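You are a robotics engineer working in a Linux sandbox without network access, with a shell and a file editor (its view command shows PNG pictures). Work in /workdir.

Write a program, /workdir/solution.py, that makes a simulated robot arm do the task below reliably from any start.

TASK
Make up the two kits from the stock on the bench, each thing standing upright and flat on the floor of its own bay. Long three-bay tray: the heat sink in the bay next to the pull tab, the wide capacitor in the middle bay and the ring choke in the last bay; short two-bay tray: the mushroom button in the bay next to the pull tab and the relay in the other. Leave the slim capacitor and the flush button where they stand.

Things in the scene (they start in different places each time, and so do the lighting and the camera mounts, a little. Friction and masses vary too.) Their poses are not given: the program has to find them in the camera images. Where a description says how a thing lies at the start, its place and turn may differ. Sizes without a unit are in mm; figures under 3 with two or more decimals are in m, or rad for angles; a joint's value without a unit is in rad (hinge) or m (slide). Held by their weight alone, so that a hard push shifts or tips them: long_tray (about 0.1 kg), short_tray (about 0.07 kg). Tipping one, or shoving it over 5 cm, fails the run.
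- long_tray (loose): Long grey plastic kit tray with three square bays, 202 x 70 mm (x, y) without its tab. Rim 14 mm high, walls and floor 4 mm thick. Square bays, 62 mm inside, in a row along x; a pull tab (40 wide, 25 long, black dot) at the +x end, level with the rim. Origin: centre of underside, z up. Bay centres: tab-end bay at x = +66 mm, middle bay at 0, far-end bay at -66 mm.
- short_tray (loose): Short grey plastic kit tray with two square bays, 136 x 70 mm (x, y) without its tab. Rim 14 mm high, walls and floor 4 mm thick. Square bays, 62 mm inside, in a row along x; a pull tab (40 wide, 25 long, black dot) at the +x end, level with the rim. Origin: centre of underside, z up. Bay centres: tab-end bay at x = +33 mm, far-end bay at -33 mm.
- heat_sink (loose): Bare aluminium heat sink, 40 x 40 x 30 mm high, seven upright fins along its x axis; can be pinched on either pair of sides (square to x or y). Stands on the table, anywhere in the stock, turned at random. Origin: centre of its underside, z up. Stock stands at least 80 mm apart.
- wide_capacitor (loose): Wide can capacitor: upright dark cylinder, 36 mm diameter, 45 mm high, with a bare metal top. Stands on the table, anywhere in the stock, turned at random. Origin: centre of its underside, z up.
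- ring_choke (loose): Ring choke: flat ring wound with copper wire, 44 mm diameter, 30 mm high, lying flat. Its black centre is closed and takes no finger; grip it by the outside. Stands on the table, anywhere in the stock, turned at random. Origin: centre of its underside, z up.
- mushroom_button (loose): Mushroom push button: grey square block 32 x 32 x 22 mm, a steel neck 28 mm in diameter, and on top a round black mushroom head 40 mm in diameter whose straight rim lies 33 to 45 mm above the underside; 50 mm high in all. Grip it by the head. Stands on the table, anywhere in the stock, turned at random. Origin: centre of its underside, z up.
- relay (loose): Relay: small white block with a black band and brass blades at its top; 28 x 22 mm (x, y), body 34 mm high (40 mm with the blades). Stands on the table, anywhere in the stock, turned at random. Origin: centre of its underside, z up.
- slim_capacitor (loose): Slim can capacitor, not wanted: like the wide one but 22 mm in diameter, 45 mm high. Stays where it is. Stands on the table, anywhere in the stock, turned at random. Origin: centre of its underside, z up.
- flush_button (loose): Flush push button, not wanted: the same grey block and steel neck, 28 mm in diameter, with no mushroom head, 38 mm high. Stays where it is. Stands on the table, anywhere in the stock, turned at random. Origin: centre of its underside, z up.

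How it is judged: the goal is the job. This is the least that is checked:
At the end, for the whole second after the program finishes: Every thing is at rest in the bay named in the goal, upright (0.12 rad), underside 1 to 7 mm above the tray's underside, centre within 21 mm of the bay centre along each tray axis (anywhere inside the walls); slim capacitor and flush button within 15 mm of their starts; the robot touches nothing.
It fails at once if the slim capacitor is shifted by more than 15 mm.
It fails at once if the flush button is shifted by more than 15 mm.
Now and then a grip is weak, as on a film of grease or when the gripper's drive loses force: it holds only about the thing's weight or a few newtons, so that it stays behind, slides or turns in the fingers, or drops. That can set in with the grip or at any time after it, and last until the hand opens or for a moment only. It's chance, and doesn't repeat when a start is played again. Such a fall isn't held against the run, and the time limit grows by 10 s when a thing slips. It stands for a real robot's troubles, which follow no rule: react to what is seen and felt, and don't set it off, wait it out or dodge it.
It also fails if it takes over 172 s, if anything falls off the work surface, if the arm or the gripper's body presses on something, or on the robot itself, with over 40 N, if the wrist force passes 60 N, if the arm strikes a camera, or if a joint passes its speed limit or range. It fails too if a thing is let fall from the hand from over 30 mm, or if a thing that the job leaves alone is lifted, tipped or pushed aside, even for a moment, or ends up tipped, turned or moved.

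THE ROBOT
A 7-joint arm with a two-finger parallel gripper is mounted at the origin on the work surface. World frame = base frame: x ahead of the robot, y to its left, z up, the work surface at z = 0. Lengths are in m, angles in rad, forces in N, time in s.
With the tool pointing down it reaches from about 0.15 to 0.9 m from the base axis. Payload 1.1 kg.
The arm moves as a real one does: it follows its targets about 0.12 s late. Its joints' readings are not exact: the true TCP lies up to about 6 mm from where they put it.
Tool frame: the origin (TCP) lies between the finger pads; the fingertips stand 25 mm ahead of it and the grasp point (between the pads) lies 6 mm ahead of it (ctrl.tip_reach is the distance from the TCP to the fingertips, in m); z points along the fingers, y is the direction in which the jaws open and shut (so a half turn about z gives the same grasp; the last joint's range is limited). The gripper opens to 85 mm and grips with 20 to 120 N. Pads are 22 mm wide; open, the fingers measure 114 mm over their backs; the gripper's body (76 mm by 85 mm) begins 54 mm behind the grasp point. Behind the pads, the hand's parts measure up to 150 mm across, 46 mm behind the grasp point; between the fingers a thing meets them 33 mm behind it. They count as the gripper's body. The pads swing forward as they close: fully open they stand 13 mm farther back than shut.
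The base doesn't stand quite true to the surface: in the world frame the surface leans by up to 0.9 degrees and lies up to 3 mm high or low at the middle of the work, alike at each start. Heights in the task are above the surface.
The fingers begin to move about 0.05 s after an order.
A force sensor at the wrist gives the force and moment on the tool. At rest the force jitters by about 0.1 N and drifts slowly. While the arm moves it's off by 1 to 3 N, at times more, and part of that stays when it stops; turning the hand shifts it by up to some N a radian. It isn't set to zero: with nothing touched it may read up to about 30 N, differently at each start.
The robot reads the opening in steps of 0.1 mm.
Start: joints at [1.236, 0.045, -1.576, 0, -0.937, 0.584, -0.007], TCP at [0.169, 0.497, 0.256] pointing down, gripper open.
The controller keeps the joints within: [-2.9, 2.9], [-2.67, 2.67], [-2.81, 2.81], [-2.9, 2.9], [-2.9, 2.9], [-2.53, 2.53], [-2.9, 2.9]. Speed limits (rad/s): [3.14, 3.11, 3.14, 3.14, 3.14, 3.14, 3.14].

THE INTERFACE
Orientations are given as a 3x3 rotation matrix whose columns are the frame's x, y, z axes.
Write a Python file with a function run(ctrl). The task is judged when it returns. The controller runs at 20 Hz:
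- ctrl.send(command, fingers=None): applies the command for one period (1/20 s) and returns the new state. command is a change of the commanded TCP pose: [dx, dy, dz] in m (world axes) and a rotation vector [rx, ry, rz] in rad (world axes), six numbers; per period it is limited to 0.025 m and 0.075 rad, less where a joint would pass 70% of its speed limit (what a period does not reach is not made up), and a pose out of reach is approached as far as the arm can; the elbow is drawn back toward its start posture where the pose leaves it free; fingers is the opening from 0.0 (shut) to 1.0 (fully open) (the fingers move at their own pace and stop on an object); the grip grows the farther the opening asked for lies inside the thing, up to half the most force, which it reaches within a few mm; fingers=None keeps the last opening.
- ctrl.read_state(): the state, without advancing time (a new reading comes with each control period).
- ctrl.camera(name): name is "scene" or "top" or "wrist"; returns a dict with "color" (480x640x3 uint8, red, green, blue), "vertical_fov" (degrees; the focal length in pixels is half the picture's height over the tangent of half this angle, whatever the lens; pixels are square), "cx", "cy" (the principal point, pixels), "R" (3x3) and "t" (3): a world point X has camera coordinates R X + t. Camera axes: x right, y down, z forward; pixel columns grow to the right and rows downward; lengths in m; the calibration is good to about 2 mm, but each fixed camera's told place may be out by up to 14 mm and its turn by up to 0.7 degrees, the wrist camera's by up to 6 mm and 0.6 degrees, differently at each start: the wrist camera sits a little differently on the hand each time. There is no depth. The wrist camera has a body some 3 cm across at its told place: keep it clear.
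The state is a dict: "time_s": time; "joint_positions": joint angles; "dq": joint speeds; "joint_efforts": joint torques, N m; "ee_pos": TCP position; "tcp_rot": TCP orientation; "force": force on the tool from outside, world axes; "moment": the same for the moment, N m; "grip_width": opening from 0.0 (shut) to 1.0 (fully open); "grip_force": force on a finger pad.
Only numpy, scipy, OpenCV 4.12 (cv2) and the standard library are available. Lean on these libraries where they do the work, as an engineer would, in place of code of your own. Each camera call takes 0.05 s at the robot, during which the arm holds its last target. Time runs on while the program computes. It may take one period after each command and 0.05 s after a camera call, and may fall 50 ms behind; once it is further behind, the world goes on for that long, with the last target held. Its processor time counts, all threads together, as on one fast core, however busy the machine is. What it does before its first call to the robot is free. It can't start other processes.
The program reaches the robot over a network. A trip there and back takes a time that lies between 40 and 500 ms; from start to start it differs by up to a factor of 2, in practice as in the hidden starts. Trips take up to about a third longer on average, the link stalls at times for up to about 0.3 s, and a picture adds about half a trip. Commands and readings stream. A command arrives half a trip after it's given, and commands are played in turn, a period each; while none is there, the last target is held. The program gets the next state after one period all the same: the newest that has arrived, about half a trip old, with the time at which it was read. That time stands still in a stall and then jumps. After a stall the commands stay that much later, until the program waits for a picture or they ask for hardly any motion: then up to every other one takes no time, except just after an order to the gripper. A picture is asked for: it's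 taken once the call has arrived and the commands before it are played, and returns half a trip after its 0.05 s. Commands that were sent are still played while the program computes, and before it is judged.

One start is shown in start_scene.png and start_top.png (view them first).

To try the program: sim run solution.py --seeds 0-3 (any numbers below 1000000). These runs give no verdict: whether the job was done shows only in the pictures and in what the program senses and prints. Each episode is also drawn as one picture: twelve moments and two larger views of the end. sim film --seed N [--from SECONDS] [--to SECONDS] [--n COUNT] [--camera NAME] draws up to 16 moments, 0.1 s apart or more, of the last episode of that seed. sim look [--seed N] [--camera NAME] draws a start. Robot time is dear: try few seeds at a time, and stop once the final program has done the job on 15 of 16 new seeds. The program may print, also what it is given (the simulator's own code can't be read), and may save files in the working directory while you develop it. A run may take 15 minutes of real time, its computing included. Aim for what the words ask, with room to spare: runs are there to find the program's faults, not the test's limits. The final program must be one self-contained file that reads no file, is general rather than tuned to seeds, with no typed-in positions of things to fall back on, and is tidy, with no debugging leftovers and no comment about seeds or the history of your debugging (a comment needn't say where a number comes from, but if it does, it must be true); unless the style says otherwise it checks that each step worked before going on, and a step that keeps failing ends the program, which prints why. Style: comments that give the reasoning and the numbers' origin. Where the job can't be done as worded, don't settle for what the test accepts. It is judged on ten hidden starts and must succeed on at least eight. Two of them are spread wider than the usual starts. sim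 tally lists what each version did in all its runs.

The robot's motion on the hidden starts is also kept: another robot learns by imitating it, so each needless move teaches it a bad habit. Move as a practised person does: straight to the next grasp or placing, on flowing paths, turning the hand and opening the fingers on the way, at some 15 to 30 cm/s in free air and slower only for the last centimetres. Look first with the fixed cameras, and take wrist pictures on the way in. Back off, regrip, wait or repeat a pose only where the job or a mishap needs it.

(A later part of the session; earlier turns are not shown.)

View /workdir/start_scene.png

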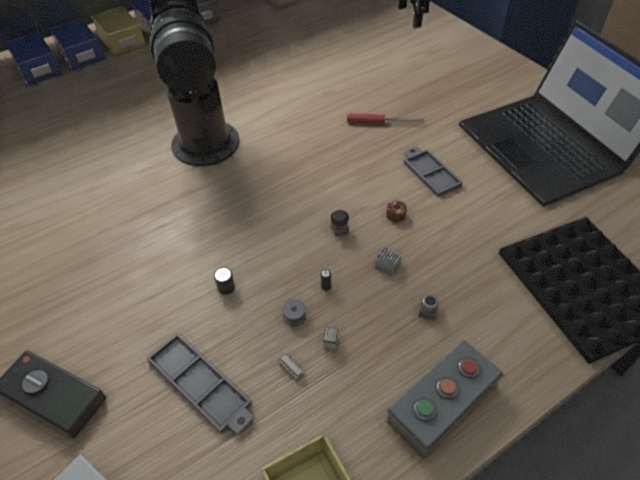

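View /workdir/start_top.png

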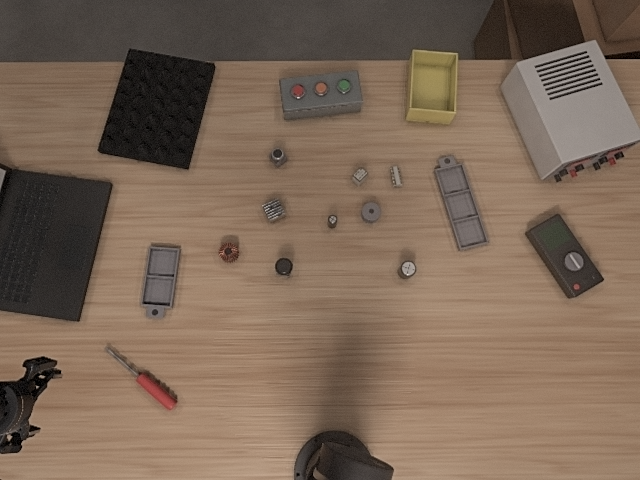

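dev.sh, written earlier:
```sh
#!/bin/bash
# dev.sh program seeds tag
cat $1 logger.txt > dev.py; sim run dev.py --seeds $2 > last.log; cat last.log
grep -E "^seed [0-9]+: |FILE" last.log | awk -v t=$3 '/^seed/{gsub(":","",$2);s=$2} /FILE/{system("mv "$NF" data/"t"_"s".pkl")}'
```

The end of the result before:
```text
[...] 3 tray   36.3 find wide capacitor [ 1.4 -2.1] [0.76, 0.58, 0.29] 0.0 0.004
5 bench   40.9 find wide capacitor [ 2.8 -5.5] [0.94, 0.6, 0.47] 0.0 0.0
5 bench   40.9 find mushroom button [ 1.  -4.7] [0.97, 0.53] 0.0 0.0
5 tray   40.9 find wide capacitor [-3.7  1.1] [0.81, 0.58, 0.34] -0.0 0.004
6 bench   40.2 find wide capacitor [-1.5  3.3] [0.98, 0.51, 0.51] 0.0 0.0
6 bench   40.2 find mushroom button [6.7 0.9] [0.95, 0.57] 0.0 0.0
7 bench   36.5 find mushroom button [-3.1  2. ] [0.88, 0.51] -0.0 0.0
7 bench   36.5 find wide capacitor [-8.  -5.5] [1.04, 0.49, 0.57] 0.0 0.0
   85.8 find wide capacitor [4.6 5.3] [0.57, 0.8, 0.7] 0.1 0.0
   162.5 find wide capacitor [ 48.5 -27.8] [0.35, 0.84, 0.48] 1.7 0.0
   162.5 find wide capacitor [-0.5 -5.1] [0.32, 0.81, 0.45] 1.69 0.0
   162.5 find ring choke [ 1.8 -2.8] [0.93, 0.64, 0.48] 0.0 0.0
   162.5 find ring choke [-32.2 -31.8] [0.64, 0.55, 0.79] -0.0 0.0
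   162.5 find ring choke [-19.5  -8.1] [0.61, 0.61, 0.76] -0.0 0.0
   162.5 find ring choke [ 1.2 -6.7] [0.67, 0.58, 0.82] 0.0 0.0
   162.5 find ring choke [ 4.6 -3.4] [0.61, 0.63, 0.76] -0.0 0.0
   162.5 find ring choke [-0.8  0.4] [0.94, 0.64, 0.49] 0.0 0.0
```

```bash
cd /workdir; cat > t17.py <<'E'
exec(open('t15.py').read().split('def mk')[0])
q=FALLEN['mushroom button'][0];ims=[]
for i,v in enumerate(LY):
    c=v.tcp[:2]+v.tool[:2,0]*(v.tcp[2]>.12)*.02
    m=refine(v,q.outline,search(v,q.outline,np.r_[c,bench(c)+q.face],.07 if v.tcp[2]>.12 else .025,q.yaws))
    p=v.project(np.c_[placed(q.outline,m.yaw)[0],q.outline[:,5]]+m.centre);c=p.mean(0)
    im=cv2.resize(cv2.getRectSubPix(v.rgb,(150,150),tuple(c))[...,::-1],None,fx=3,fy=3,interpolation=cv2.INTER_CUBIC)
    for a in (p-c)*3+225: cv2.circle(im,tuple(a.astype(int)),2,(0,255,0),-1)
    ims.append(im)
grid(ims,4)
E
python3 t17.py
```

View /workdir/m.png

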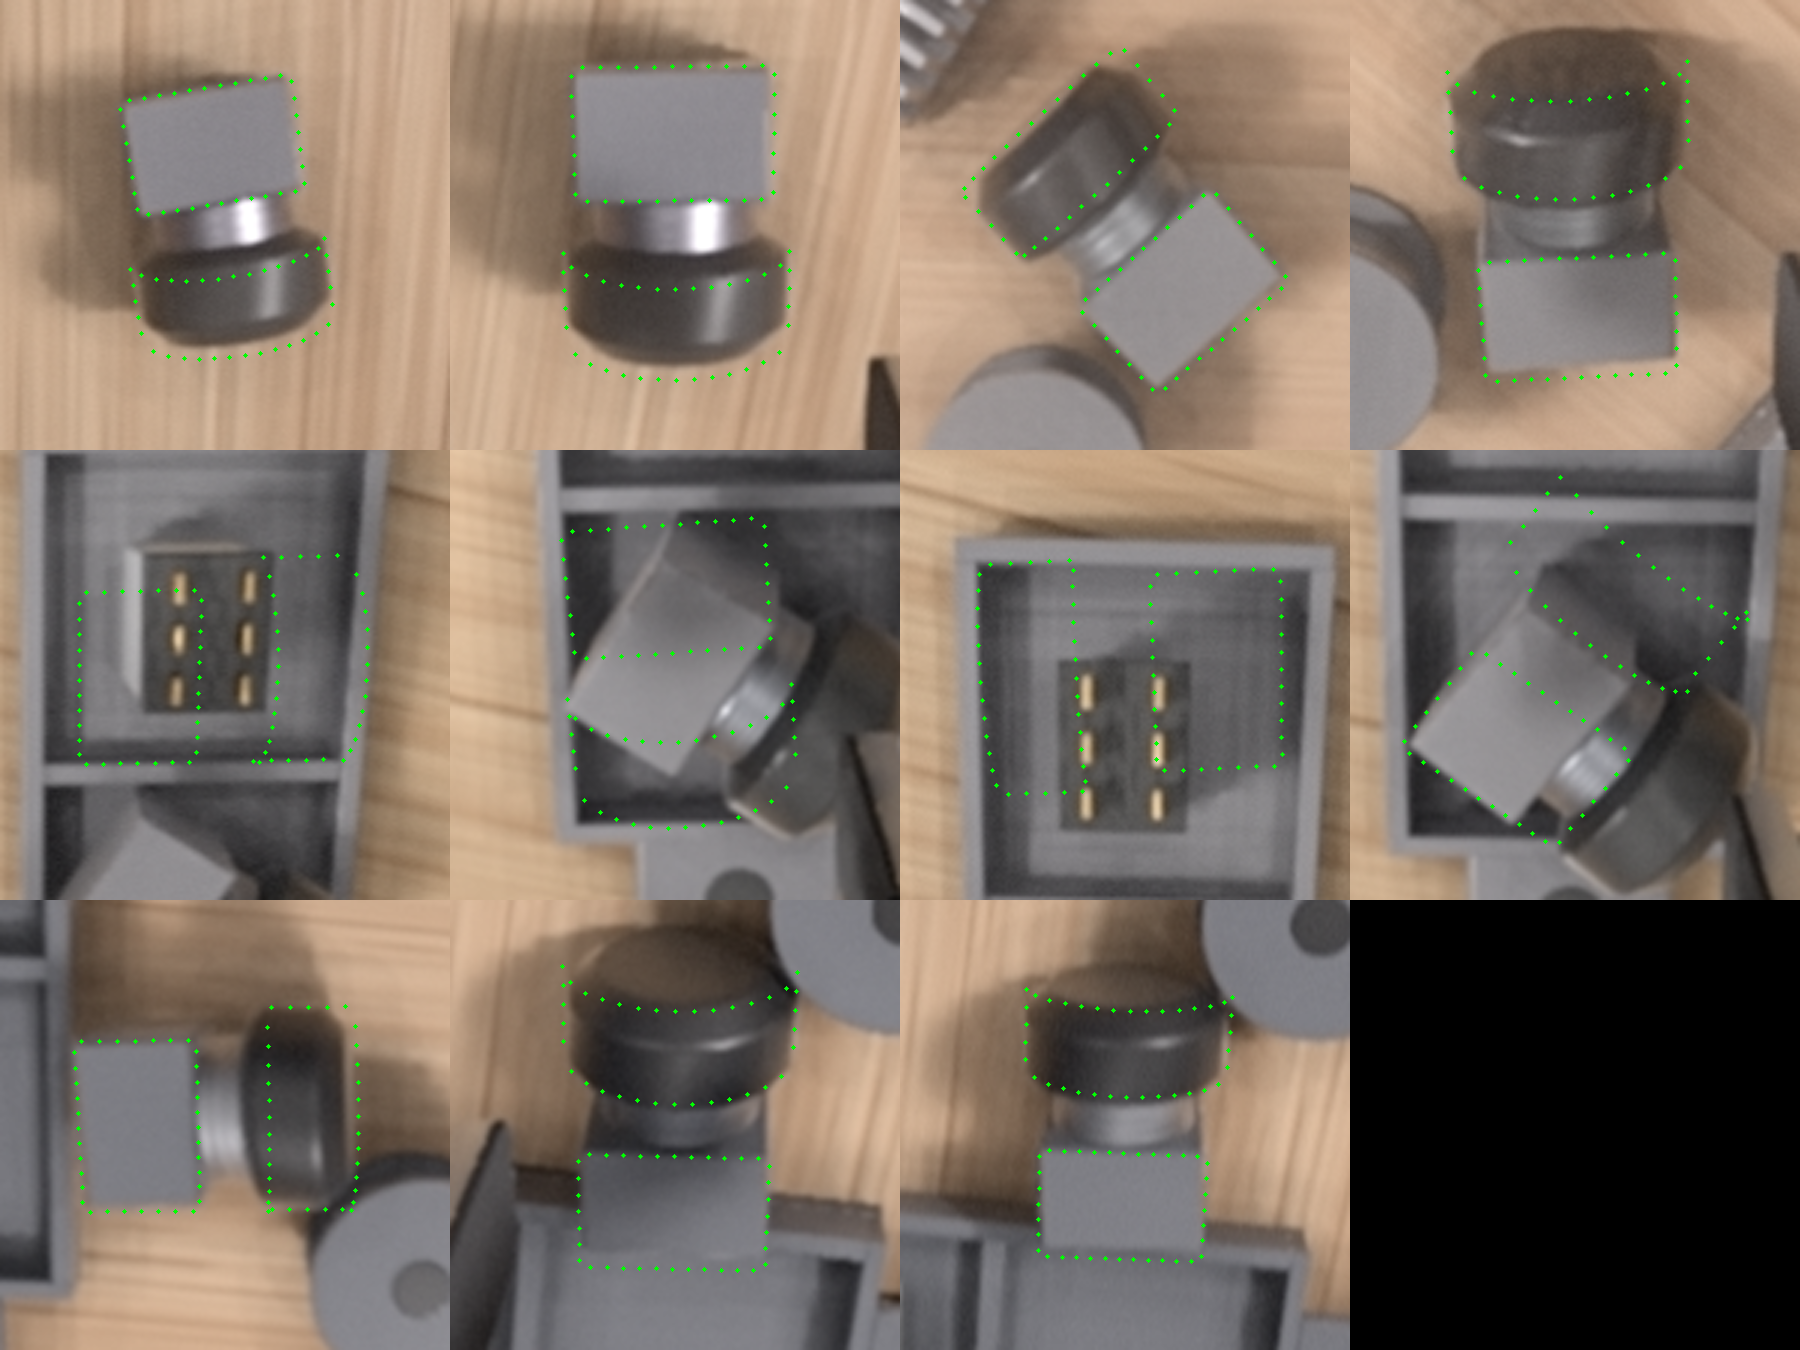

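```bash
cd /workdir; python3 - <<'E'
from sub import sub
sub('src/b_things.py',
("""foot=0.037, handicap=-0.08,
             outline=np.vstack([roller(0.016, 0.040, x=0.004), rectangle(0.022, 0.032, x=-0.028, z=0.014)]))],""","""foot=0.039, handicap=-0.06,
             outline=lying_button())],"""),
('''@dataclass(eq=False)
class Kind''','''def lying_button():
    """The mushroom button on its side: head, neck and the block's upper face."""
    head, neck = roller(0.013, 0.040, x=0.0005), roller(0.016, 0.029, x=-0.0015)
    block = rectangle(0.022, 0.032, x=-0.028, z=0.013)
    block[block[:, 2] > 0, 4] = ANY  # grey against the steel neck
    return np.vstack([head[head[:, 2] >= 0], neck[neck[:, 2] < 0], block])


@dataclass(eq=False)
class Kind'''))
E
python3 build.py; python3 t16.py; ./dev.sh solution.py 12-17 b | grep -v -E " grip [0-9]|FILE|drawn"
```

```text
ly [0.45 0.79] 1.73 [ 398.161 -143.697]
ly [0.48 0.78] 1.73 [ 398.513 -144.03 ]
ly [0.43 0.73] 0.76 [ 612.776 -158.958]
ly [0.59 0.61] 0.78 [ 612.111 -158.687]
ly [0.62 0.41] 3.32 [ 378.362 -290.727]
ly [0.54 0.51] 3.45 [ 420.835 -281.145]
ly [0.54 0.67] 4.23 [ 381.603 -309.762]
ly [0.48 0.49] 5.56 [ 408.185 -302.328]
ly [0.47 0.69] 4.8 [462.875 154.644]
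ly [0.64 0.51] 4.86 [464.841 157.832]
ly [0.55 0.57] 4.84 [463.534 157.089]
up [0.91 0.42] 2.99 [563.887 178.628]
up [0.93 0.45] 3.58 [ 341.319 -138.325]
up [0.92 0.48] 1.33 [697.518  77.806]
up [0.76 0.54] 3.32 [ 428.099 -203.894]
up [0.91 0.5 ] 5.9 [ 409.587 -152.136]
seed 12: ran (45.49 s, 0.08 s of it while the program computed)
  peaks (forces smoothed over 0.04 s; joint_speed as a share of its limit): {'wrist_N': 23.9, 'joint_speed': 0.28}
  printed:
       4.0 find heat sink [  3.4 -13. ] [0.79] 1.29 0.0
       shift 0 0.62 F 37.9
    heat sink: it may have moved in the fingers
       8.4 tray [-5.8  1.   0. ] 0.006 0.7
       11.2 released shift 0 0.58 dz -2.8
       12.4 find heat sink [0.1 0.2] [0.76, 0.68, 0.29] 0.01 0.004
       14.6 find wide capacitor [-0.9  2.1] [0.94] 0.0 0.0
       shift 0 0.86 F 60.0
       18.3 tray [-0.1 -0.8  0. ] -0.009 0.69
       19.5 released shift 0 0.82 dz -0.4
       21.9 find mushroom button [-3.7  2.7] [0.94] 0.0 0.0
       shift 0 0.85 F 60.1
       26.1 tray [-3.6  0.6  0. ] -0.014 0.68
       27.4 released shift 0 0.78 dz -0.3
       29.9 find relay [1.7 0.8] [0.88] 1.37 0.0
       shift 0 0.68 F 62.0
       33.9 tray [0.8 0.3 0. ] -0.001 0.71
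       35.2 released shift 0 0.67 dz -0.4
       37.1 find ring choke [ 1.7 -2.6] [0.95] 0.0 0.0
       shift 0 0.85 F 60.8
       41.9 tray [ 0.4 -1.1  0. ] 0.0 0.69
       43.2 released shift 0 0.83 dz -0.3
    Both kits are made up.
seed 13: ran (44.61 s, 0.21 s of it while the program computed)
  peaks (forces smoothed over 0.04 s; joint_speed as a share of its limit): {'wrist_N': 23.68, 'joint_speed': 0.38}
  printed:
       3.6 find mushroom button [-20.  -14.1] [0.79] 0.0 0.0
       shift 0 0.72 F 60.0
       7.7 tray [-0.2  4.   0. ] -0.008 0.66
       8.9 released shift 0 0.81 dz -0.4
       10.8 find wide capacitor [3.6 3.1] [0.82] 0.0 0.0
       shift 0 0.75 F 59.7
       14.5 tray [-0.  -2.6  0. ] -0.019 0.7
       15.6 released shift 0 0.74 dz -0.3
       17.7 find relay [ 5.4 -1. ] [0.74] 2.01 0.0
       shift 0 0.72 F 60.9
       21.2 tray [-0.1  0.2  0. ] 0.001 0.67
       22.3 released shift 0 0.63 dz -0.4
       24.0 find heat sink [3.8 1.7] [0.78] 1.37 0.0
    heat sink: it slipped from the fingers
       27.3 find heat sink [ 8.5 13.3] [0.91, 0.72, 0.44] 0.18 0.0
       28.4 find heat sink [-0.2  0.8] [0.9, 0.66, 0.43] 0.18 0.0
       shift 0 0.85 F 63.3
       32.4 tray [0.2 0.4 0. ] 0.004 0.73
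       34.9 released shift 0 0.82 dz -1.7
       37.2 find ring choke [4.7 0.9] [0.89] 0.0 0.0
       shift 0 0.69 F 60.8
       41.3 tray [ 0.2 -1.   0. ] -0.004 0.68
       42.4 released shift 0 0.73 dz -0.1
    Both kits are made up.
seed 14: ran (105.32 s, 0.25 s of it while the program computed)
  peaks (forces smoothed over 0.04 s; joint_speed as a share of its limit): {'wrist_N': 24.45, 'joint_speed': 0.56}
  printed:
       3.8 find heat sink [ -1.5 -16.1] [0.63] 0.65 0.0
       shift 0 0.73 F 61.1
       7.6 tray [ 5.  -0.9  0. ] -0.022 0.66
       8.9 released shift 0 0.58 dz -0.0
       11.0 find relay [15.3  2.3] [0.63] 2.82 0.0
    relay: no sound grip: 62 N at 26 mm
       14.1 find relay [-0.5  0.2] [0.32, 0.24, 0.18] 1.26 0.0
       20.6 find relay [ 5.2 -1.2] [0.69, 0.17, 0.33] 1.26 0.0
       22.8 find relay [1.2 0.1] [0.25, 0.66, 0.57] 2.8 0.0
    relay: it has fallen over, turning it up
       35.7 find relay [-0.3  1.2] [0.34, 0.55, 0.3] 2.07 0.0
    relay: it has fallen over, turning it up
       46.9 find relay [ 3.5 -7.2] [0.6, 0.63, 0.53] 2.11 0.0
    relay: it has fallen over, turning it up
       59.0 find relay [-0.3  0.9] [0.34, 0.55, 0.3] 2.07 0.0
    relay: it has fallen over, turning it up
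       70.2 find relay [ 3.5 -7.1] [0.6, 0.62, 0.53] 2.11 0.0
    relay: it has fallen over, turning it up
       82.2 find relay [-0.4  1. ] [0.34, 0.55, 0.29] 2.07 0.0
    relay: it has fallen over, turning it up
       93.7 find relay [ 3.4 -7.3] [0.61, 0.61, 0.53] 2.1 0.0
    relay: it has fallen over, turning it up
    Stopped: the relay is not in its bay after 8 tries.
seed 15: ran (36.54 s, 0.09 s of it while the program computed)
  peaks (forces smoothed over 0.04 s; joint_speed as a share of its limit): {'wrist_N': 27.47, 'joint_speed': 0.47}
  printed:
       3.0 find mushroom button [-4.7 -9.9] [0.81] 0.0 0.0
       shift 0 0.87 F 60.1
       6.9 tray [-2.6  2.9  0. ] -0.023 0.65
       8.1 released shift 0 0.77 dz -0.2
       9.6 find relay [ 5.6 -2.9] [0.72] 2.83 0.0
       shift 0 0.77 F 61.2
       12.5 tray [1.1 0.4 0. ] 0.005 0.66
       13.7 released shift 0 0.60 dz -0.3
       15.7 find heat sink [-0.5  3.7] [0.61] 0.56 0.0
       shift 0 0.57 F 60.3
       19.4 tray [2.6 0.7 0. ] -0.019 0.63
       20.5 released shift 0 0.58 dz -0.2
       22.8 find wide capacitor [5.6 0.2] [0.81] 0.0 0.0
       shift 0 0.88 F 60.1
       26.6 tray [-1.1 -1.8  0. ] 0.007 0.66
       27.7 released shift 0 0.82 dz -0.4
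       29.6 find ring choke [6.7 0.7] [0.87] -0.0 0.0
       shift 0 0.86 F 60.8
       33.2 tray [ 0.4 -1.6  0. ] -0.001 0.69
       34.3 released shift 0 0.74 dz -0.4
    Both kits are made up.
seed 16: ran (43.2 s, 0.08 s of it while the program computed)
  peaks (forces smoothed over 0.04 s; joint_speed as a share of its limit): {'wrist_N': 22.92, 'joint_speed': 0.42}
  printed:
       3.5 find wide capacitor [6.7 7.9] [0.78] 0.0 0.0
       shift 0 0.93 F 59.7
       8.2 tray [-1.   1.5  0. ] -0.006 0.65
       9.4 released shift 0 0.90 dz -0.3
       11.2 find relay [ 3.4 -4. ] [0.81] 0.59 0.0
       shift 0 0.61 F 60.9
       16.4 tray [ 3.2 -2.   0. ] -0.016 0.66
       17.7 released shift 0 0.65 dz -0.4
       20.2 find heat sink [ 1.  -0.9] [0.63] 0.52 0.0
       shift 0 0.51 F 62.2
       24.5 tray [1.  0.1 0. ] -0.007 0.74
       25.8 released shift 0 0.54 dz -0.3
       27.6 find ring choke [ 5.1 -4.1] [0.86] -0.0 0.0
    ring choke: the grip is weak (16 N), gripping afresh
       shift 0 0.91 F 60.7
       32.0 tray [-0.6 -1.   0. ] 0.003 0.68
       33.3 released shift 0 0.77 dz -0.3
       35.2 find mushroom button [ 0.  -0.7] [0.92] 0.0 0.0
       shift 0 0.85 F 60.1
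       39.7 tray [-0.1 -0.8  0. ] -0.003 0.7
       41.0 released shift 0 0.77 dz -0.3
    Both kits are made up.
seed 17: ran (39.91 s, 0.07 s of it while the program computed)
  peaks (forces smoothed over 0.04 s; joint_speed as a share of its limit): {'wrist_N': 27.04, 'joint_speed': 0.32}
  printed:
       3.4 find mushroom button [ 12. -15.] [0.89] 0.0 0.0
    mushroom button: the grip is weak (23 N), gripping afresh
       shift 0 0.88 F 60.1
       7.6 tray [ 1.2 -0.1  0. ] -0.003 0.69
       8.8 released shift 0 0.80 dz -0.2
       11.2 find relay [8.7 3.4] [0.93] -0.01 0.0
       shift 0 0.76 F 61.9
       14.7 tray [0.3 0.1 0. ] -0.002 0.7
       15.9 released shift 0 0.56 dz -0.4
       18.0 find ring choke [3.8 3.2] [0.94] -0.0 0.0
       shift 0 0.88 F 60.7
       21.9 tray [ 0.8 -0.7  0. ] -0.018 0.7
       23.1 released shift 0 0.77 dz -0.3
       24.9 find heat sink [-1.3  1.7] [0.79] 0.87 0.0
       shift 0 0.77 F 60.7
       28.4 tray [0.3 0.7 0. ] 0.001 0.75
       29.7 released shift 0 0.71 dz -0.1
       31.9 find wide capacitor [1.4 1.4] [0.97] 0.0 0.0
    wide capacitor: the grip is weak (18 N), gripping afresh
       shift 0 0.66 F 59.7
       36.5 tray [-0.2 -0.3  0. ] -0.0 0.69
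       37.7 released shift 0 0.82 dz -0.4
    Both kits are made up.
6 run
```

```bash
cd /workdir; python3 show2.py b_14 3 48 m.png; python3 weak.py b; cat > t18.py <<'E'
from t11 import *
def at(n,ts):
    j,V=load(n);ev=pickle.load(open(f'data/{n}.pkl','rb'));T=np.array([ev[i+1][-1]['time_s'] for i,e in enumerate(ev) if e[0]=='cam' and e[1]=='wrist'][1:])
    return [V[np.abs(T-t).argmin()] for t in ts]
if __name__=='__main__':
  ims=[]
  for v,nm in zip(at('b_14',[3.8,11,14.1,22.8])+at('b_15',[9.6,15.7])+at('b_16',[20.2])+at('b_13',[17.7]),'sink relay relay relay relay sink sink relay'.split()):
    q=KINDS['relay' if nm=='relay' else 'heat sink'];c=v.tcp[:2]+v.tool[:2,0]*(v.tcp[2]>.12)*.03
    m=refine(v,q.outline,search(v,q.outline,np.r_[c,bench(c)+q.face],.03,q.yaws))
    p=v.project(np.c_[placed(q.outline,m.yaw)[0],q.outline[:,5]]+m.centre);c=p.mean(0)
    for img in (v.rgb[...,::-1].copy(),cv2.cvtColor((v.maps[...,0]*170+60).clip(0,255).astype('u1'),8)):
        im=cv2.resize(cv2.getRectSubPix(img,(150,150),tuple(c)),None,fx=3,fy=3,interpolation=cv2.INTER_CUBIC)
        for a in (p-c)*3+225: cv2.circle(im,tuple(a.astype(int)),2,(0,255,0),-1)
        ims.append(im)
  grid(ims,4,'m2.png')
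E
python3 t18.py
```

View /workdir/m.png

View /workdir/m2.png

```text
data/b_12.pkl [(5.7, 44, 38.8), (5.75, 39, 38.9), (5.8, 38, 38.9), (5.85, 38, 39.0), (5.9, 38, 39.0), (5.95, 38, 39.0), (6.0, 38, 39.0), (6.05, 38, 39.0), (6.1, 38, 39.0), (6.15, 38, 39.0), (6.2, 38, 39.0), (6.25, 38, 39.0), (6.3, 38, 39.0), (6.35, 38, 39.0), (6.4, 38, 39.0), (6.45, 38, 39.0), (6.5, 38, 39.0), (6.55, 38, 39.0), (6.6, 38, 39.0), (6.65, 38, 39.0), (6.7, 38, 39.0), (6.75, 38, 39.0), (6.8, 38, 39.0), (6.85, 38, 39.0), (6.9, 38, 39.0)]
data/b_13.pkl [(25.97, 10, 39.6), (26.02, 5, 39.7), (26.07, 0, 39.5), (26.12, 0, 33.6), (26.17, 0, 32.1), (26.22, 0, 32.1), (26.27, 0, 32.1), (26.32, 0, 32.1), (26.37, 0, 32.1), (26.42, 0, 32.1), (26.47, 0, 32.1), (26.52, 0, 32.1), (26.57, 0, 32.1), (26.62, 0, 32.1), (26.67, 0, 32.1)]
data/b_14.pkl []
data/b_15.pkl []
data/b_16.pkl []
data/b_17.pkl []
```

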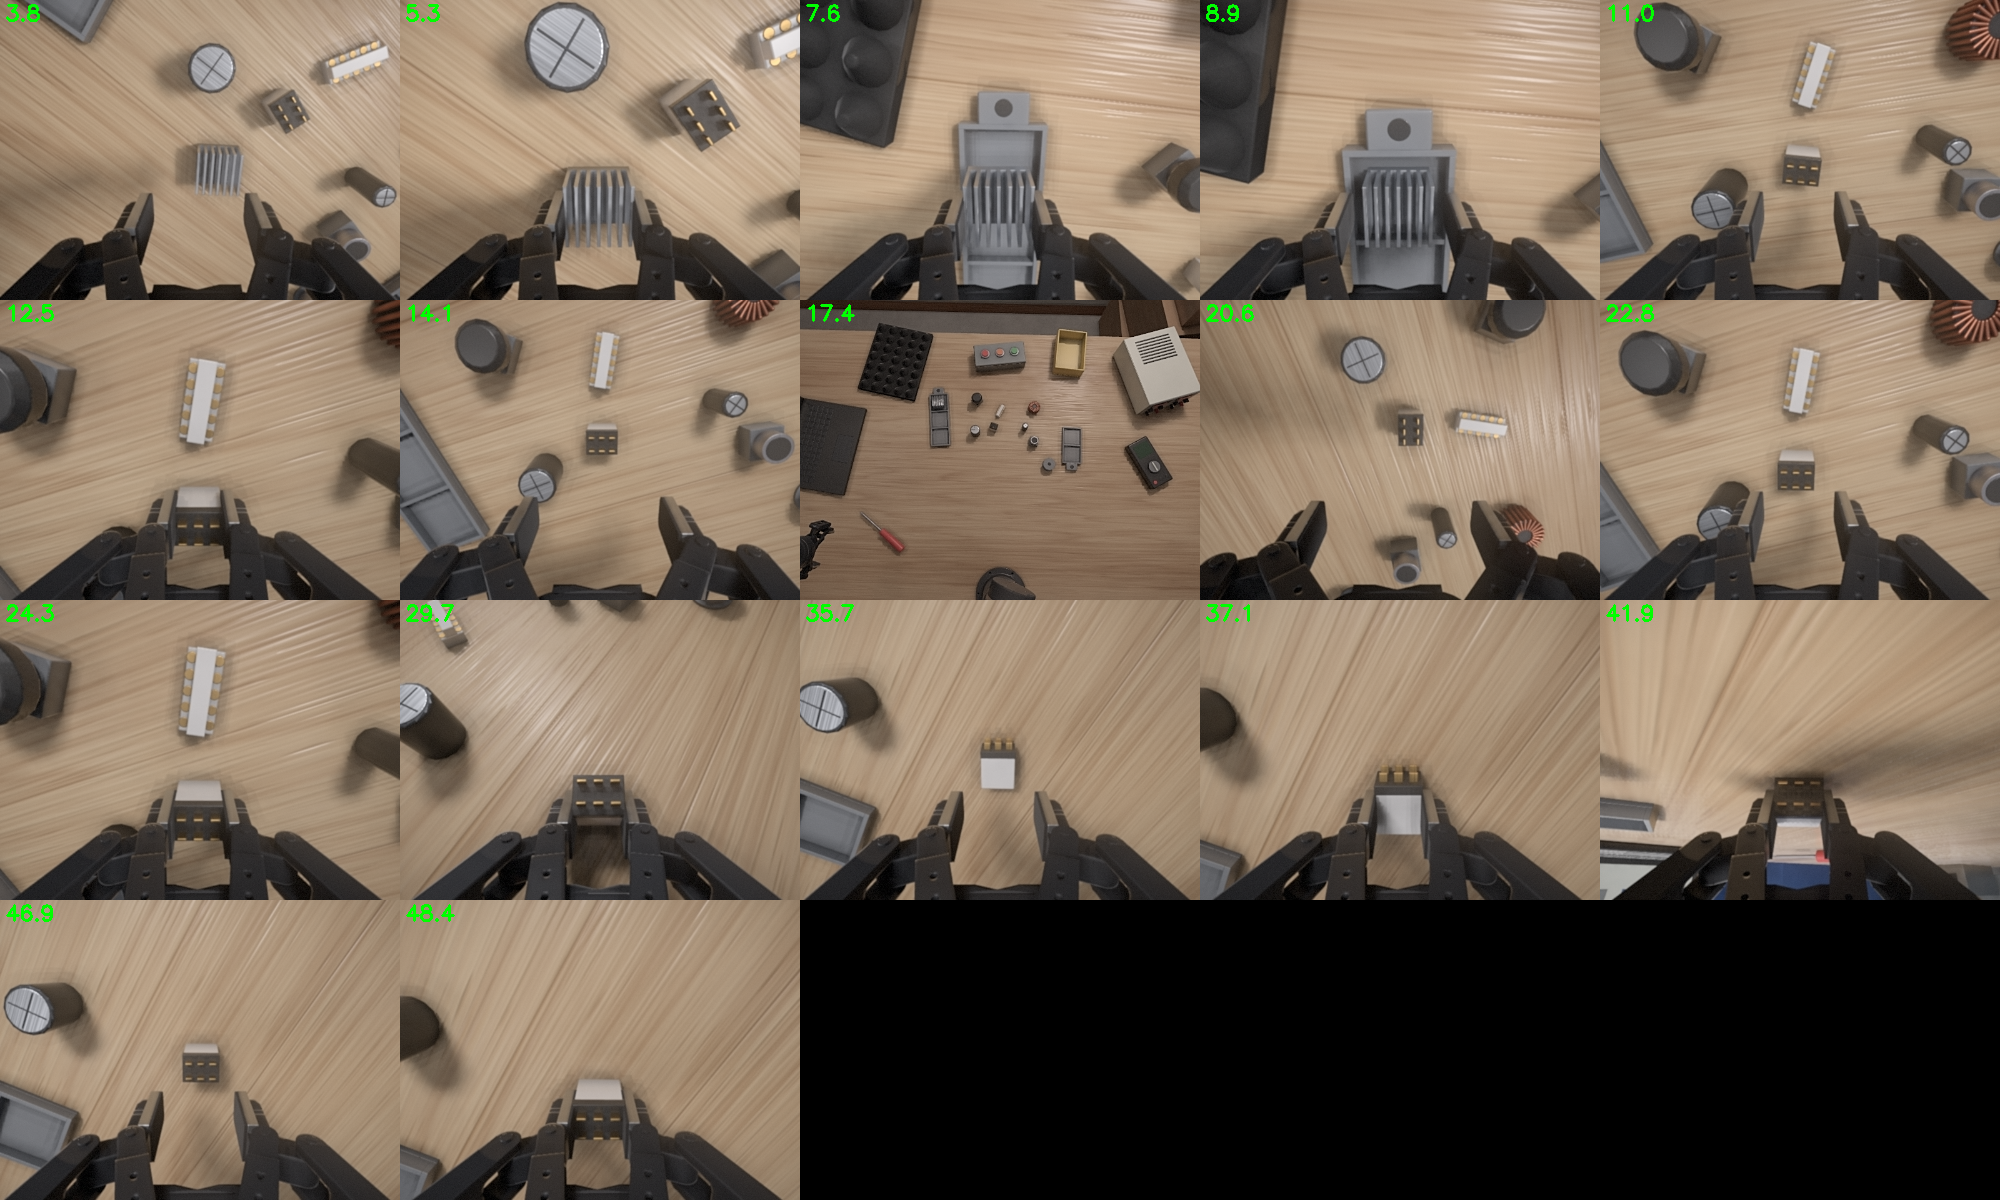

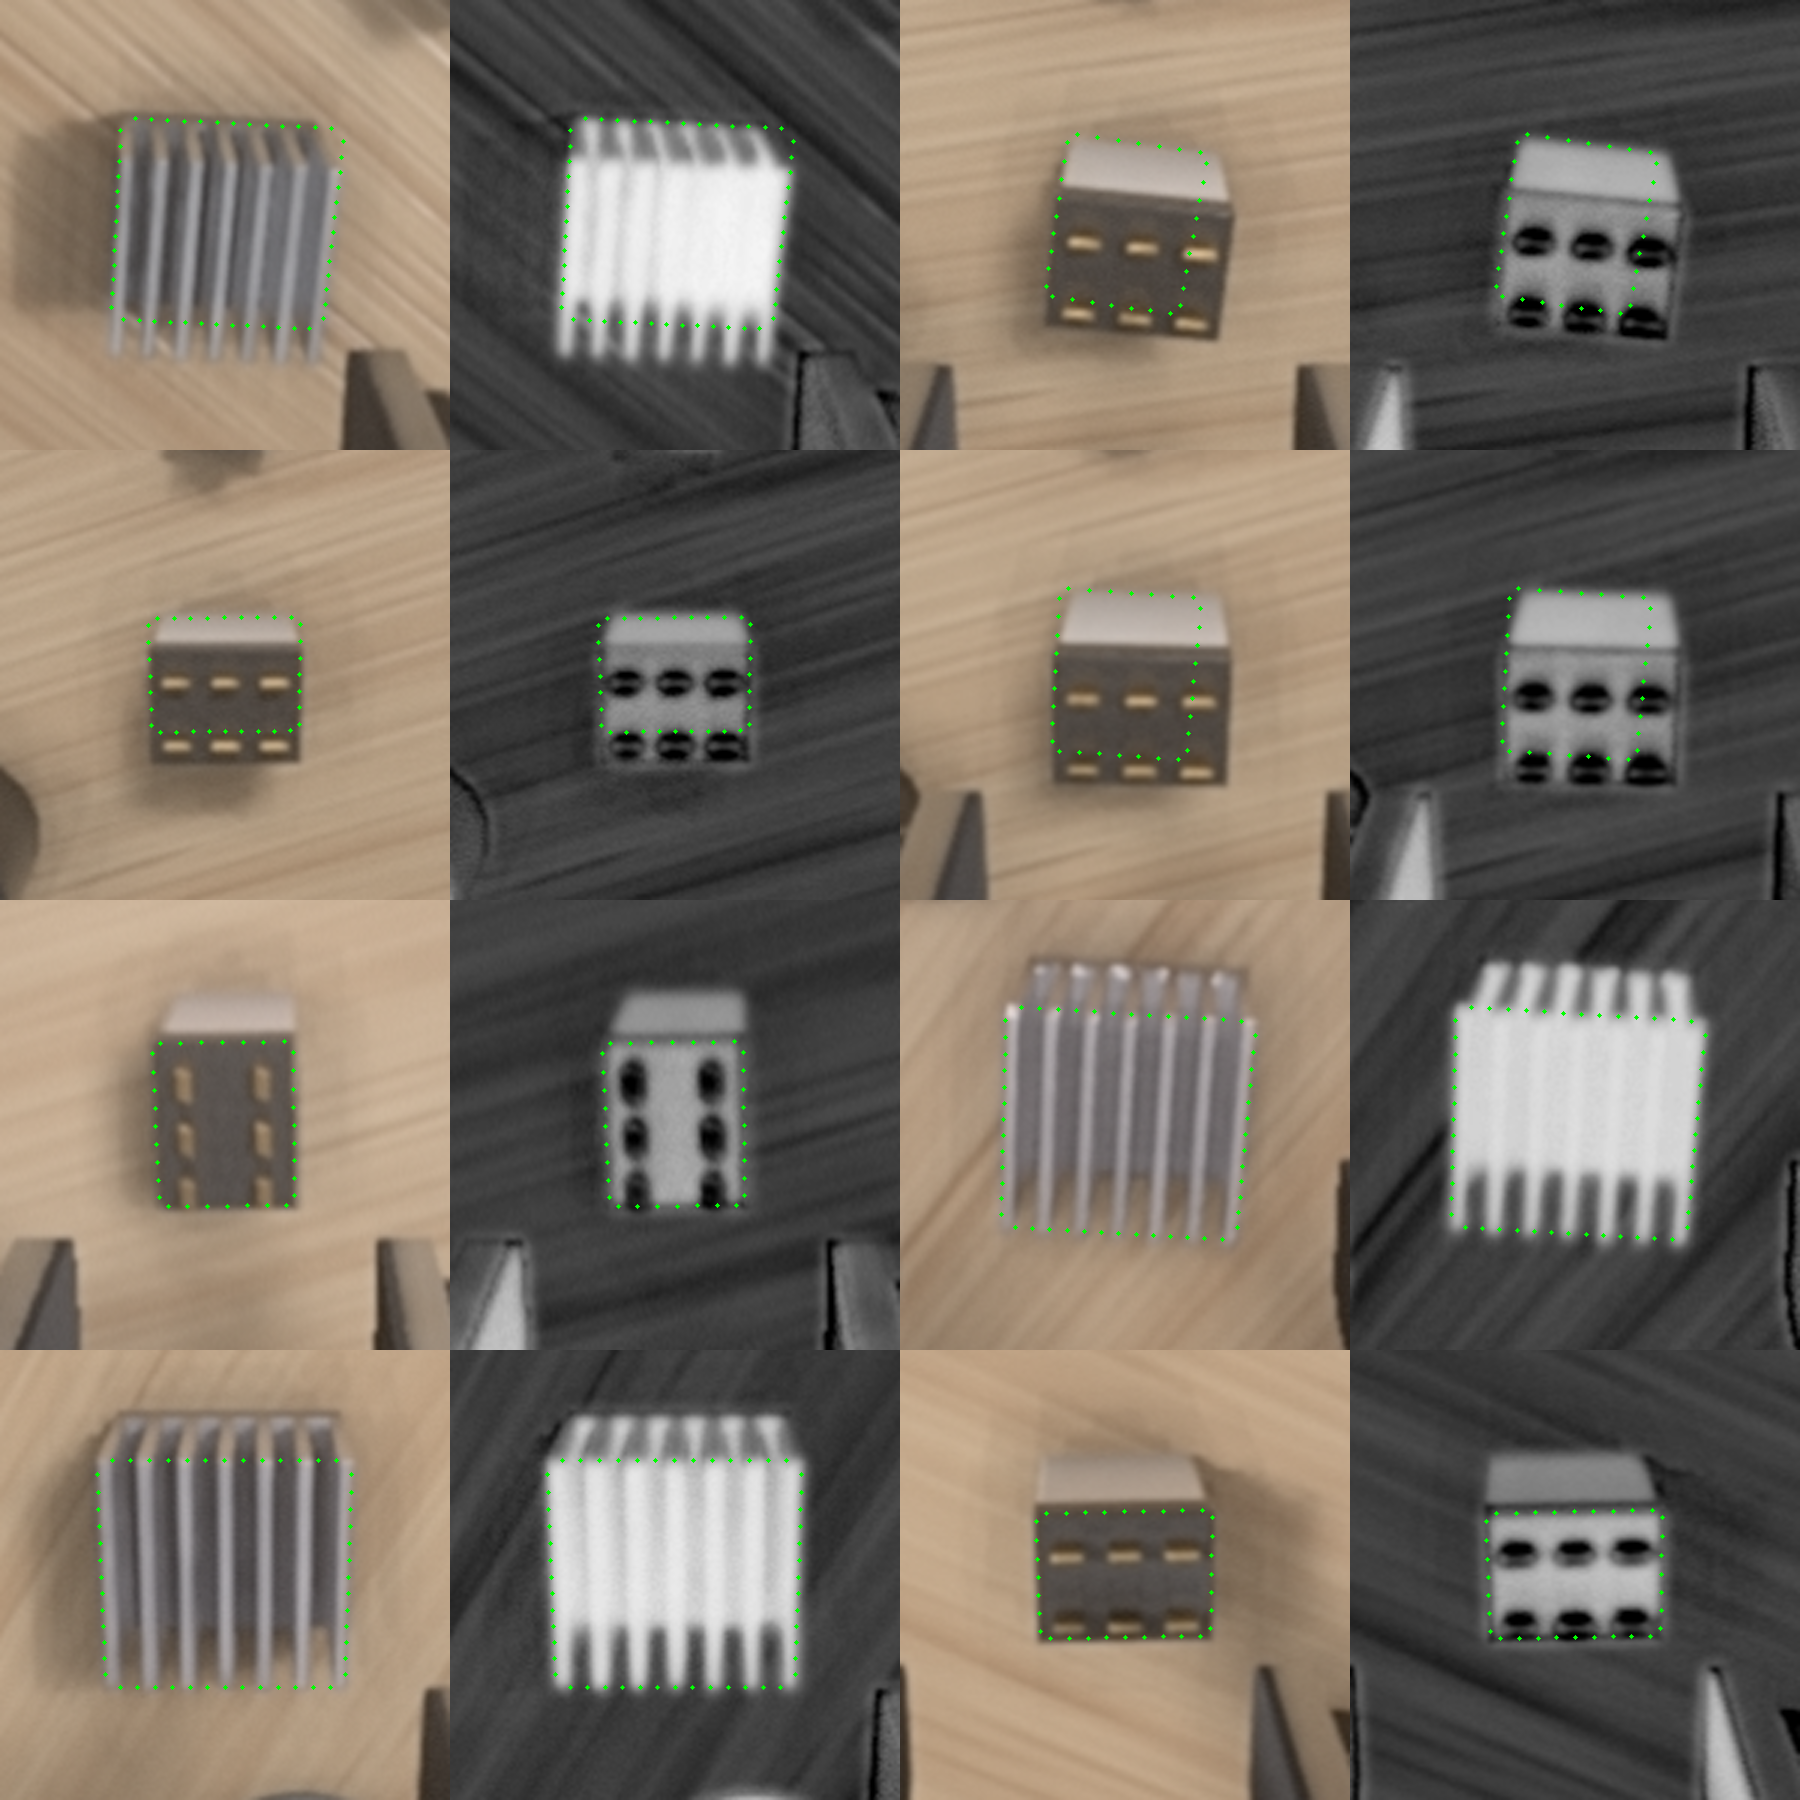

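```bash
cd /workdir; cat > t19.py <<'E'
from t11 import *; import glob,io,contextlib,sys
R={};ims=[];Y=[]
runs=[f[5:-4] for f in sorted(glob.glob('data/[abcfg]_*.pkl'))]+['e1_0','e1_1','e5_9','e5_10','e5_11','e4_6','e4_4','e5_8']
for n in runs:
    j,V=load(n)
    for nm in KITS:
        th=j.things[nm];E=[]
        for v in V:
            d=np.linalg.norm(v.tcp[:2]-th.xy)
            if v.tcp[2]<.06 and d<.04: break
            p=v.project(th.face)
            if abs(v.tool[2,2])>.95 and v.tcp[2]>.075 and 150<p[0]<490 and 70<p[1]<(300 if d>.04 else 330):
                t=Thing(nm,KINDS[nm],th.xy.copy(),th.yaw);b=io.StringIO()
                with contextlib.redirect_stdout(b): ok=j.find(t,v,th.xy,.035)
                sc=max(eval(b.getvalue().split('] [')[1].split(']')[0]+','))
                E.append((t,v,sc,d<.04))
        if not E: continue
        med=np.median([e[0].xy for e in E],0)
        for t,v,sc,hov in E:
            err=np.linalg.norm(t.xy-med)*1e3;R.setdefault(nm,[]).append((err,sc,hov,len(E)))
            if hov and t.kind.period: Y.append((nm,n,round(float(wrap(t.yaw-th.yaw,np.pi if nm=='relay' else np.pi/2)),2)))
            if nm in sys.argv[1:] and (hov or err>3.5):
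                q=t.kind;p=v.project(np.c_[placed(q.outline,t.yaw)[0],q.outline[:,5]]+t.face);c=p.mean(0)
                im=cv2.resize(cv2.getRectSubPix(v.rgb[...,::-1].copy(),(120,120),tuple(c)),None,fx=1.65,fy=1.65,interpolation=cv2.INTER_CUBIC)
                for a in ((p-c)*1.65+99)[q.outline[:,5]>=0]: cv2.circle(im,tuple(a.astype(int)),1,(0,255,0),-1)
                cv2.putText(im,f'{n} {sc} {err:.0f}',(0,12),0,.5,(0,0,255));ims.append(im)
for nm,r in R.items():
    r=np.array(r);m=r[:,3]>1;print(nm,len(r),'err',np.sort(r[m,0])[-5:].round(1),'med',np.median(r[m,0]).round(1),'hover scores',np.sort(r[r[:,2]>0,1])[:4],'all',np.sort(r[:,1])[:3])
print([y for y in Y if abs(y[2])>.1])
if ims: grid(ims,10)
E
python3 t19.py; python3 - <<'E'
from sub import sub
sub('src/b_things.py',
("# their heights above the outline's plane.","# their heights above the outline's plane.  Points below the plane are on the\n# thing's foot, and show only from their own side."),
('''def roller(''','''def block(length, width, height, cue=GREY):
    """A box by its top and its foot; the foot keeps the top from being fitted to a side."""
    return np.vstack([rectangle(length, width, cue=cue), rectangle(length, width, z=-height, cue=ANY)])


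def roller('''),
('''def lying_button():''','''def finned_block():
    """The heat sink: across the fins, its top has an edge only where one of the seven ends."""
    rows = block(0.040, 0.040, 0.030)
    ends = (rows[:, 2] != 0) & (rows[:, 5] == 0)
    rows[ends, 1] = np.round(rows[ends, 1] / 0.0063) * 0.0063
    return rows


def lying_button():'''),
("    block = rectangle(0.022, 0.032, x=-0.028, z=0.013)\n    block[block[:, 2] > 0, 4]","    base = rectangle(0.022, 0.032, x=-0.028, z=0.013)\n    base[base[:, 2] > 0, 4]"),("< 0], block])","< 0], base])"),
("rectangle(*self.size) if self.period","block(*self.size, self.face) if self.period"),
("0.030, 0.030, np.pi / 2, grip=0.013, marked=True)","0.030, 0.030, np.pi, grip=0.013, marked=True, outline=finned_block())"),
("# The ways a fallen","""# The relay's top shows either white or black.
BLACK_RELAY = replace(KINDS["relay"], outline=block(0.028, 0.022, 0.034, DARK))

# The ways a fallen"""),
("# The relay's top shows either white or black, so it has two entries.\n","") if 0 else ("",""))
sub('src/a_head.py',("dataclass, field","dataclass, field, replace"))
sub('src/c_view.py',
("+ 2 * outline[:, 5]).max()","+ 2 * np.abs(outline[:, 5])).max()"),
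("""        points, normals = placed(outline, yaw)
        # Points above the plane appear on it farther from the camera.
        points += outline[:, 5:] * ((centre[:2] + points - view.eye[:2])
                                    / (view.eye[2] - centre[2] - outline[:, 5:])).clip(-1.4, 1.4)
""","""        rows = facing(view, outline, centre, yaw)
        points, normals = placed(rows, yaw)
        # Points above the plane appear on it farther from the camera.
        points += rows[:, 5:] * ((centre[:2] + points - view.eye[:2])
                                 / (view.eye[2] - centre[2] - rows[:, 5:])).clip(-1.4, 1.4)
"""),("sectors, outline[:, 4]","sectors, rows[:, 4]"),("total[i, j] / len(outline)","total[i, j] / len(rows)"),
('''def edge_strength''','''def facing(view, outline, centre, yaw):
    """The outline without the part of its foot that the thing itself hides."""
    points, normals = placed(outline, yaw)
    toward = ((view.eye[:2] - centre[:2] - points) * normals).sum(axis=1)
    return outline[(outline[:, 5] >= 0) | (toward > 0.01)]


def edge_strength'''),
("""    maps, cues = blur""","""    outline = facing(view, outline, centre, yaw)
    maps, cues = blur"""))
sub('src/d_survey.py',("""            match = search(view, kind.outline, centre, 0.005, kind.yaws)
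""","""            match = max((search(view, k.outline, centre, 0.005, k.yaws) for k in standing(name)),
                        key=lambda m: m.score)
"""))
sub('src/b_things.py',("#LOOKS\n","#LOOKS\n"+'''def standing(name):
    return [KINDS[name], BLACK_RELAY] if name == "relay" else [KINDS[name]]

'''))
sub('src/f_task.py',("kinds = [KINDS[thing.name]]","kinds = standing(thing.name)"),
("""                marked = (is_streaked(view, match.centre) if kind.outline is CORE
                          else is_marked(view.patch(match.centre, *axes.T)))
""","""                face = view.patch(match.centre, *axes.T) * (-1 if kind is BLACK_RELAY else 1)  # bright blades
                marked = is_streaked(view, match.centre) if kind.outline is CORE else is_marked(face)
"""),("0.035 if first else 0.022","0.035 if first else 0.026"))
E
python3 build.py; python3 t19.py relay "heat sink"
```

View /workdir/m.png

```text
heat sink 23 err [0.1 0.2 0.2 0.5 2.4] med 0.2 hover scores [0.61 0.63 0.63 0.69] all [0.61 0.63 0.63]
wide capacitor 21 err [1.9 1.9] med 1.9 hover scores [0.77 0.78 0.83 0.84] all [0.75 0.77 0.78]
ring choke 26 err [0.6 0.6 0.7 1.  1.2] med 0.4 hover scores [0.84 0.86 0.86 0.87] all [0.84 0.86 0.86]
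mushroom button 20 err [0.3 0.3 1.  1. ] med 0.6 hover scores [0.79 0.81 0.87 0.87] all [0.73 0.79 0.81]
relay 26 err [0.6 0.7 0.7 4.2 4.2] med 0.4 hover scores [0.63 0.69 0.69 0.72] all [0.63 0.69 0.69]
[('relay', 'a_6', 1.57), ('relay', 'b_12', -1.43), ('relay', 'b_14', 1.42), ('relay', 'b_16', 1.54), ('relay', 'b_17', 0.13), ('relay', 'e5_9', 1.49), ('relay', 'e4_6', 1.56)]
heat sink 23 err [0.  0.3 0.3 0.6 1.1] med 0.3 hover scores [0.66 0.66 0.68 0.68] all [0.58 0.66 0.66]
wide capacitor 21 err [1.9 1.9] med 1.9 hover scores [0.77 0.78 0.83 0.84] all [0.75 0.77 0.78]
ring choke 26 err [0.6 0.6 0.7 1.  1.2] med 0.4 hover scores [0.84 0.86 0.86 0.87] all [0.84 0.86 0.86]
mushroom button 20 err [0.3 0.3 1.  1. ] med 0.6 hover scores [0.79 0.81 0.87 0.87] all [0.73 0.79 0.81]
relay 26 err [0.6 0.8 0.8 1.5 2. ] med 0.6 hover scores [0.68 0.71 0.73 0.74] all [0.68 0.71 0.71]
[('relay', 'a_6', -0.13), ('heat sink', 'b_12', -0.11), ('relay', 'e4_6', -0.13)]
```

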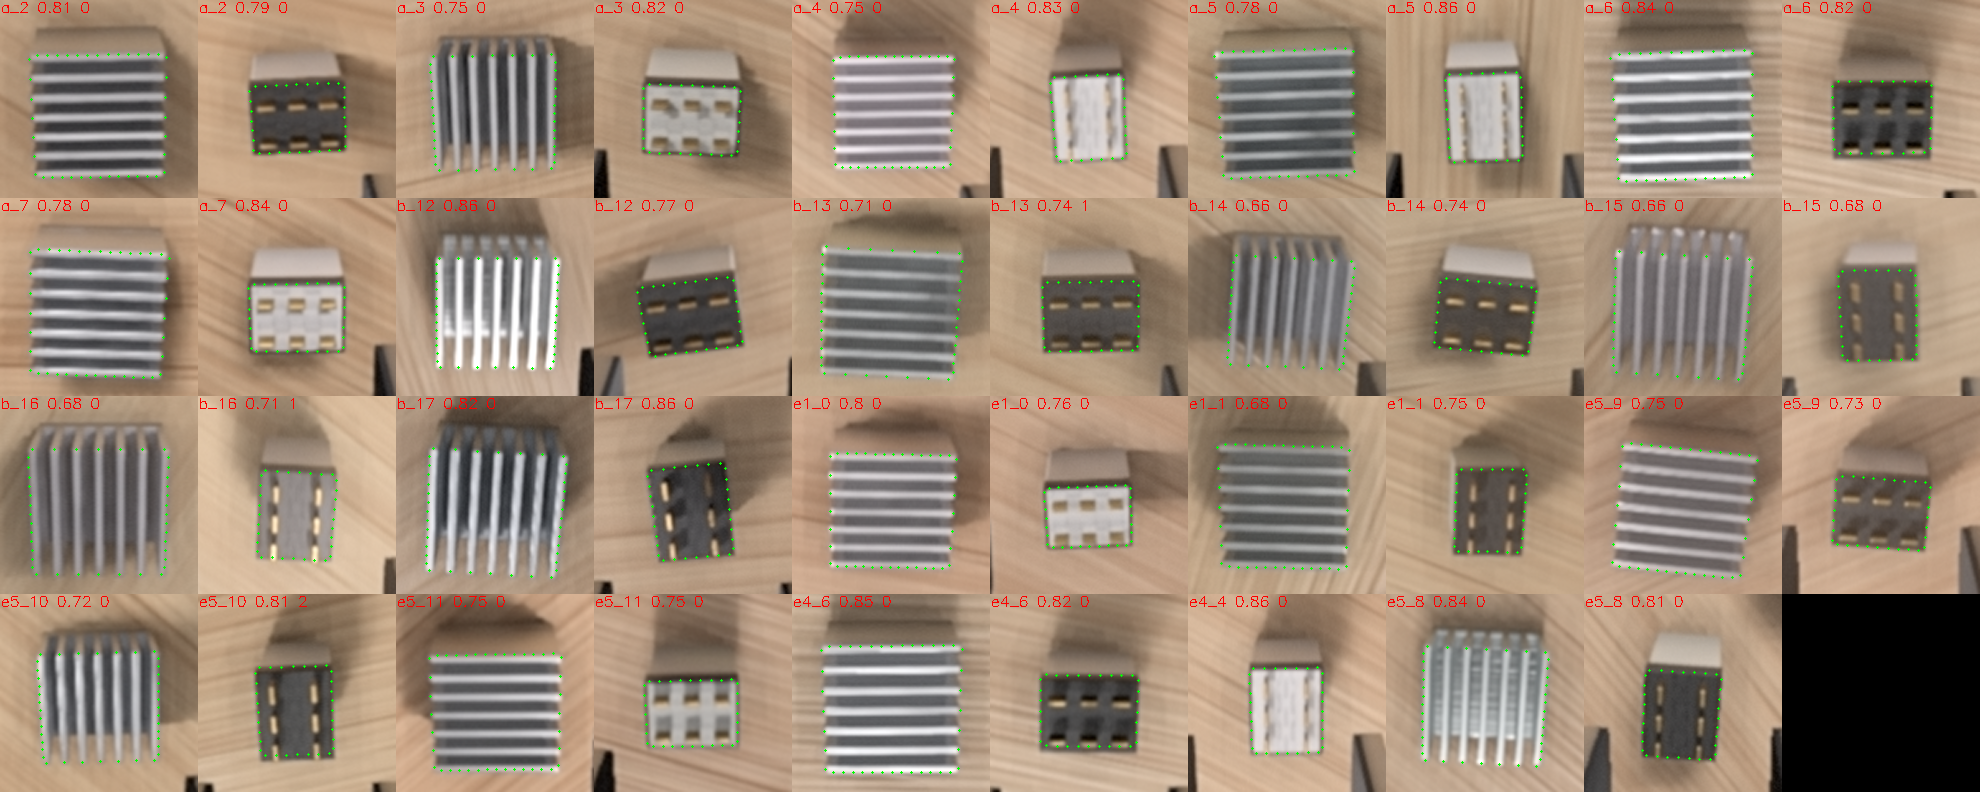

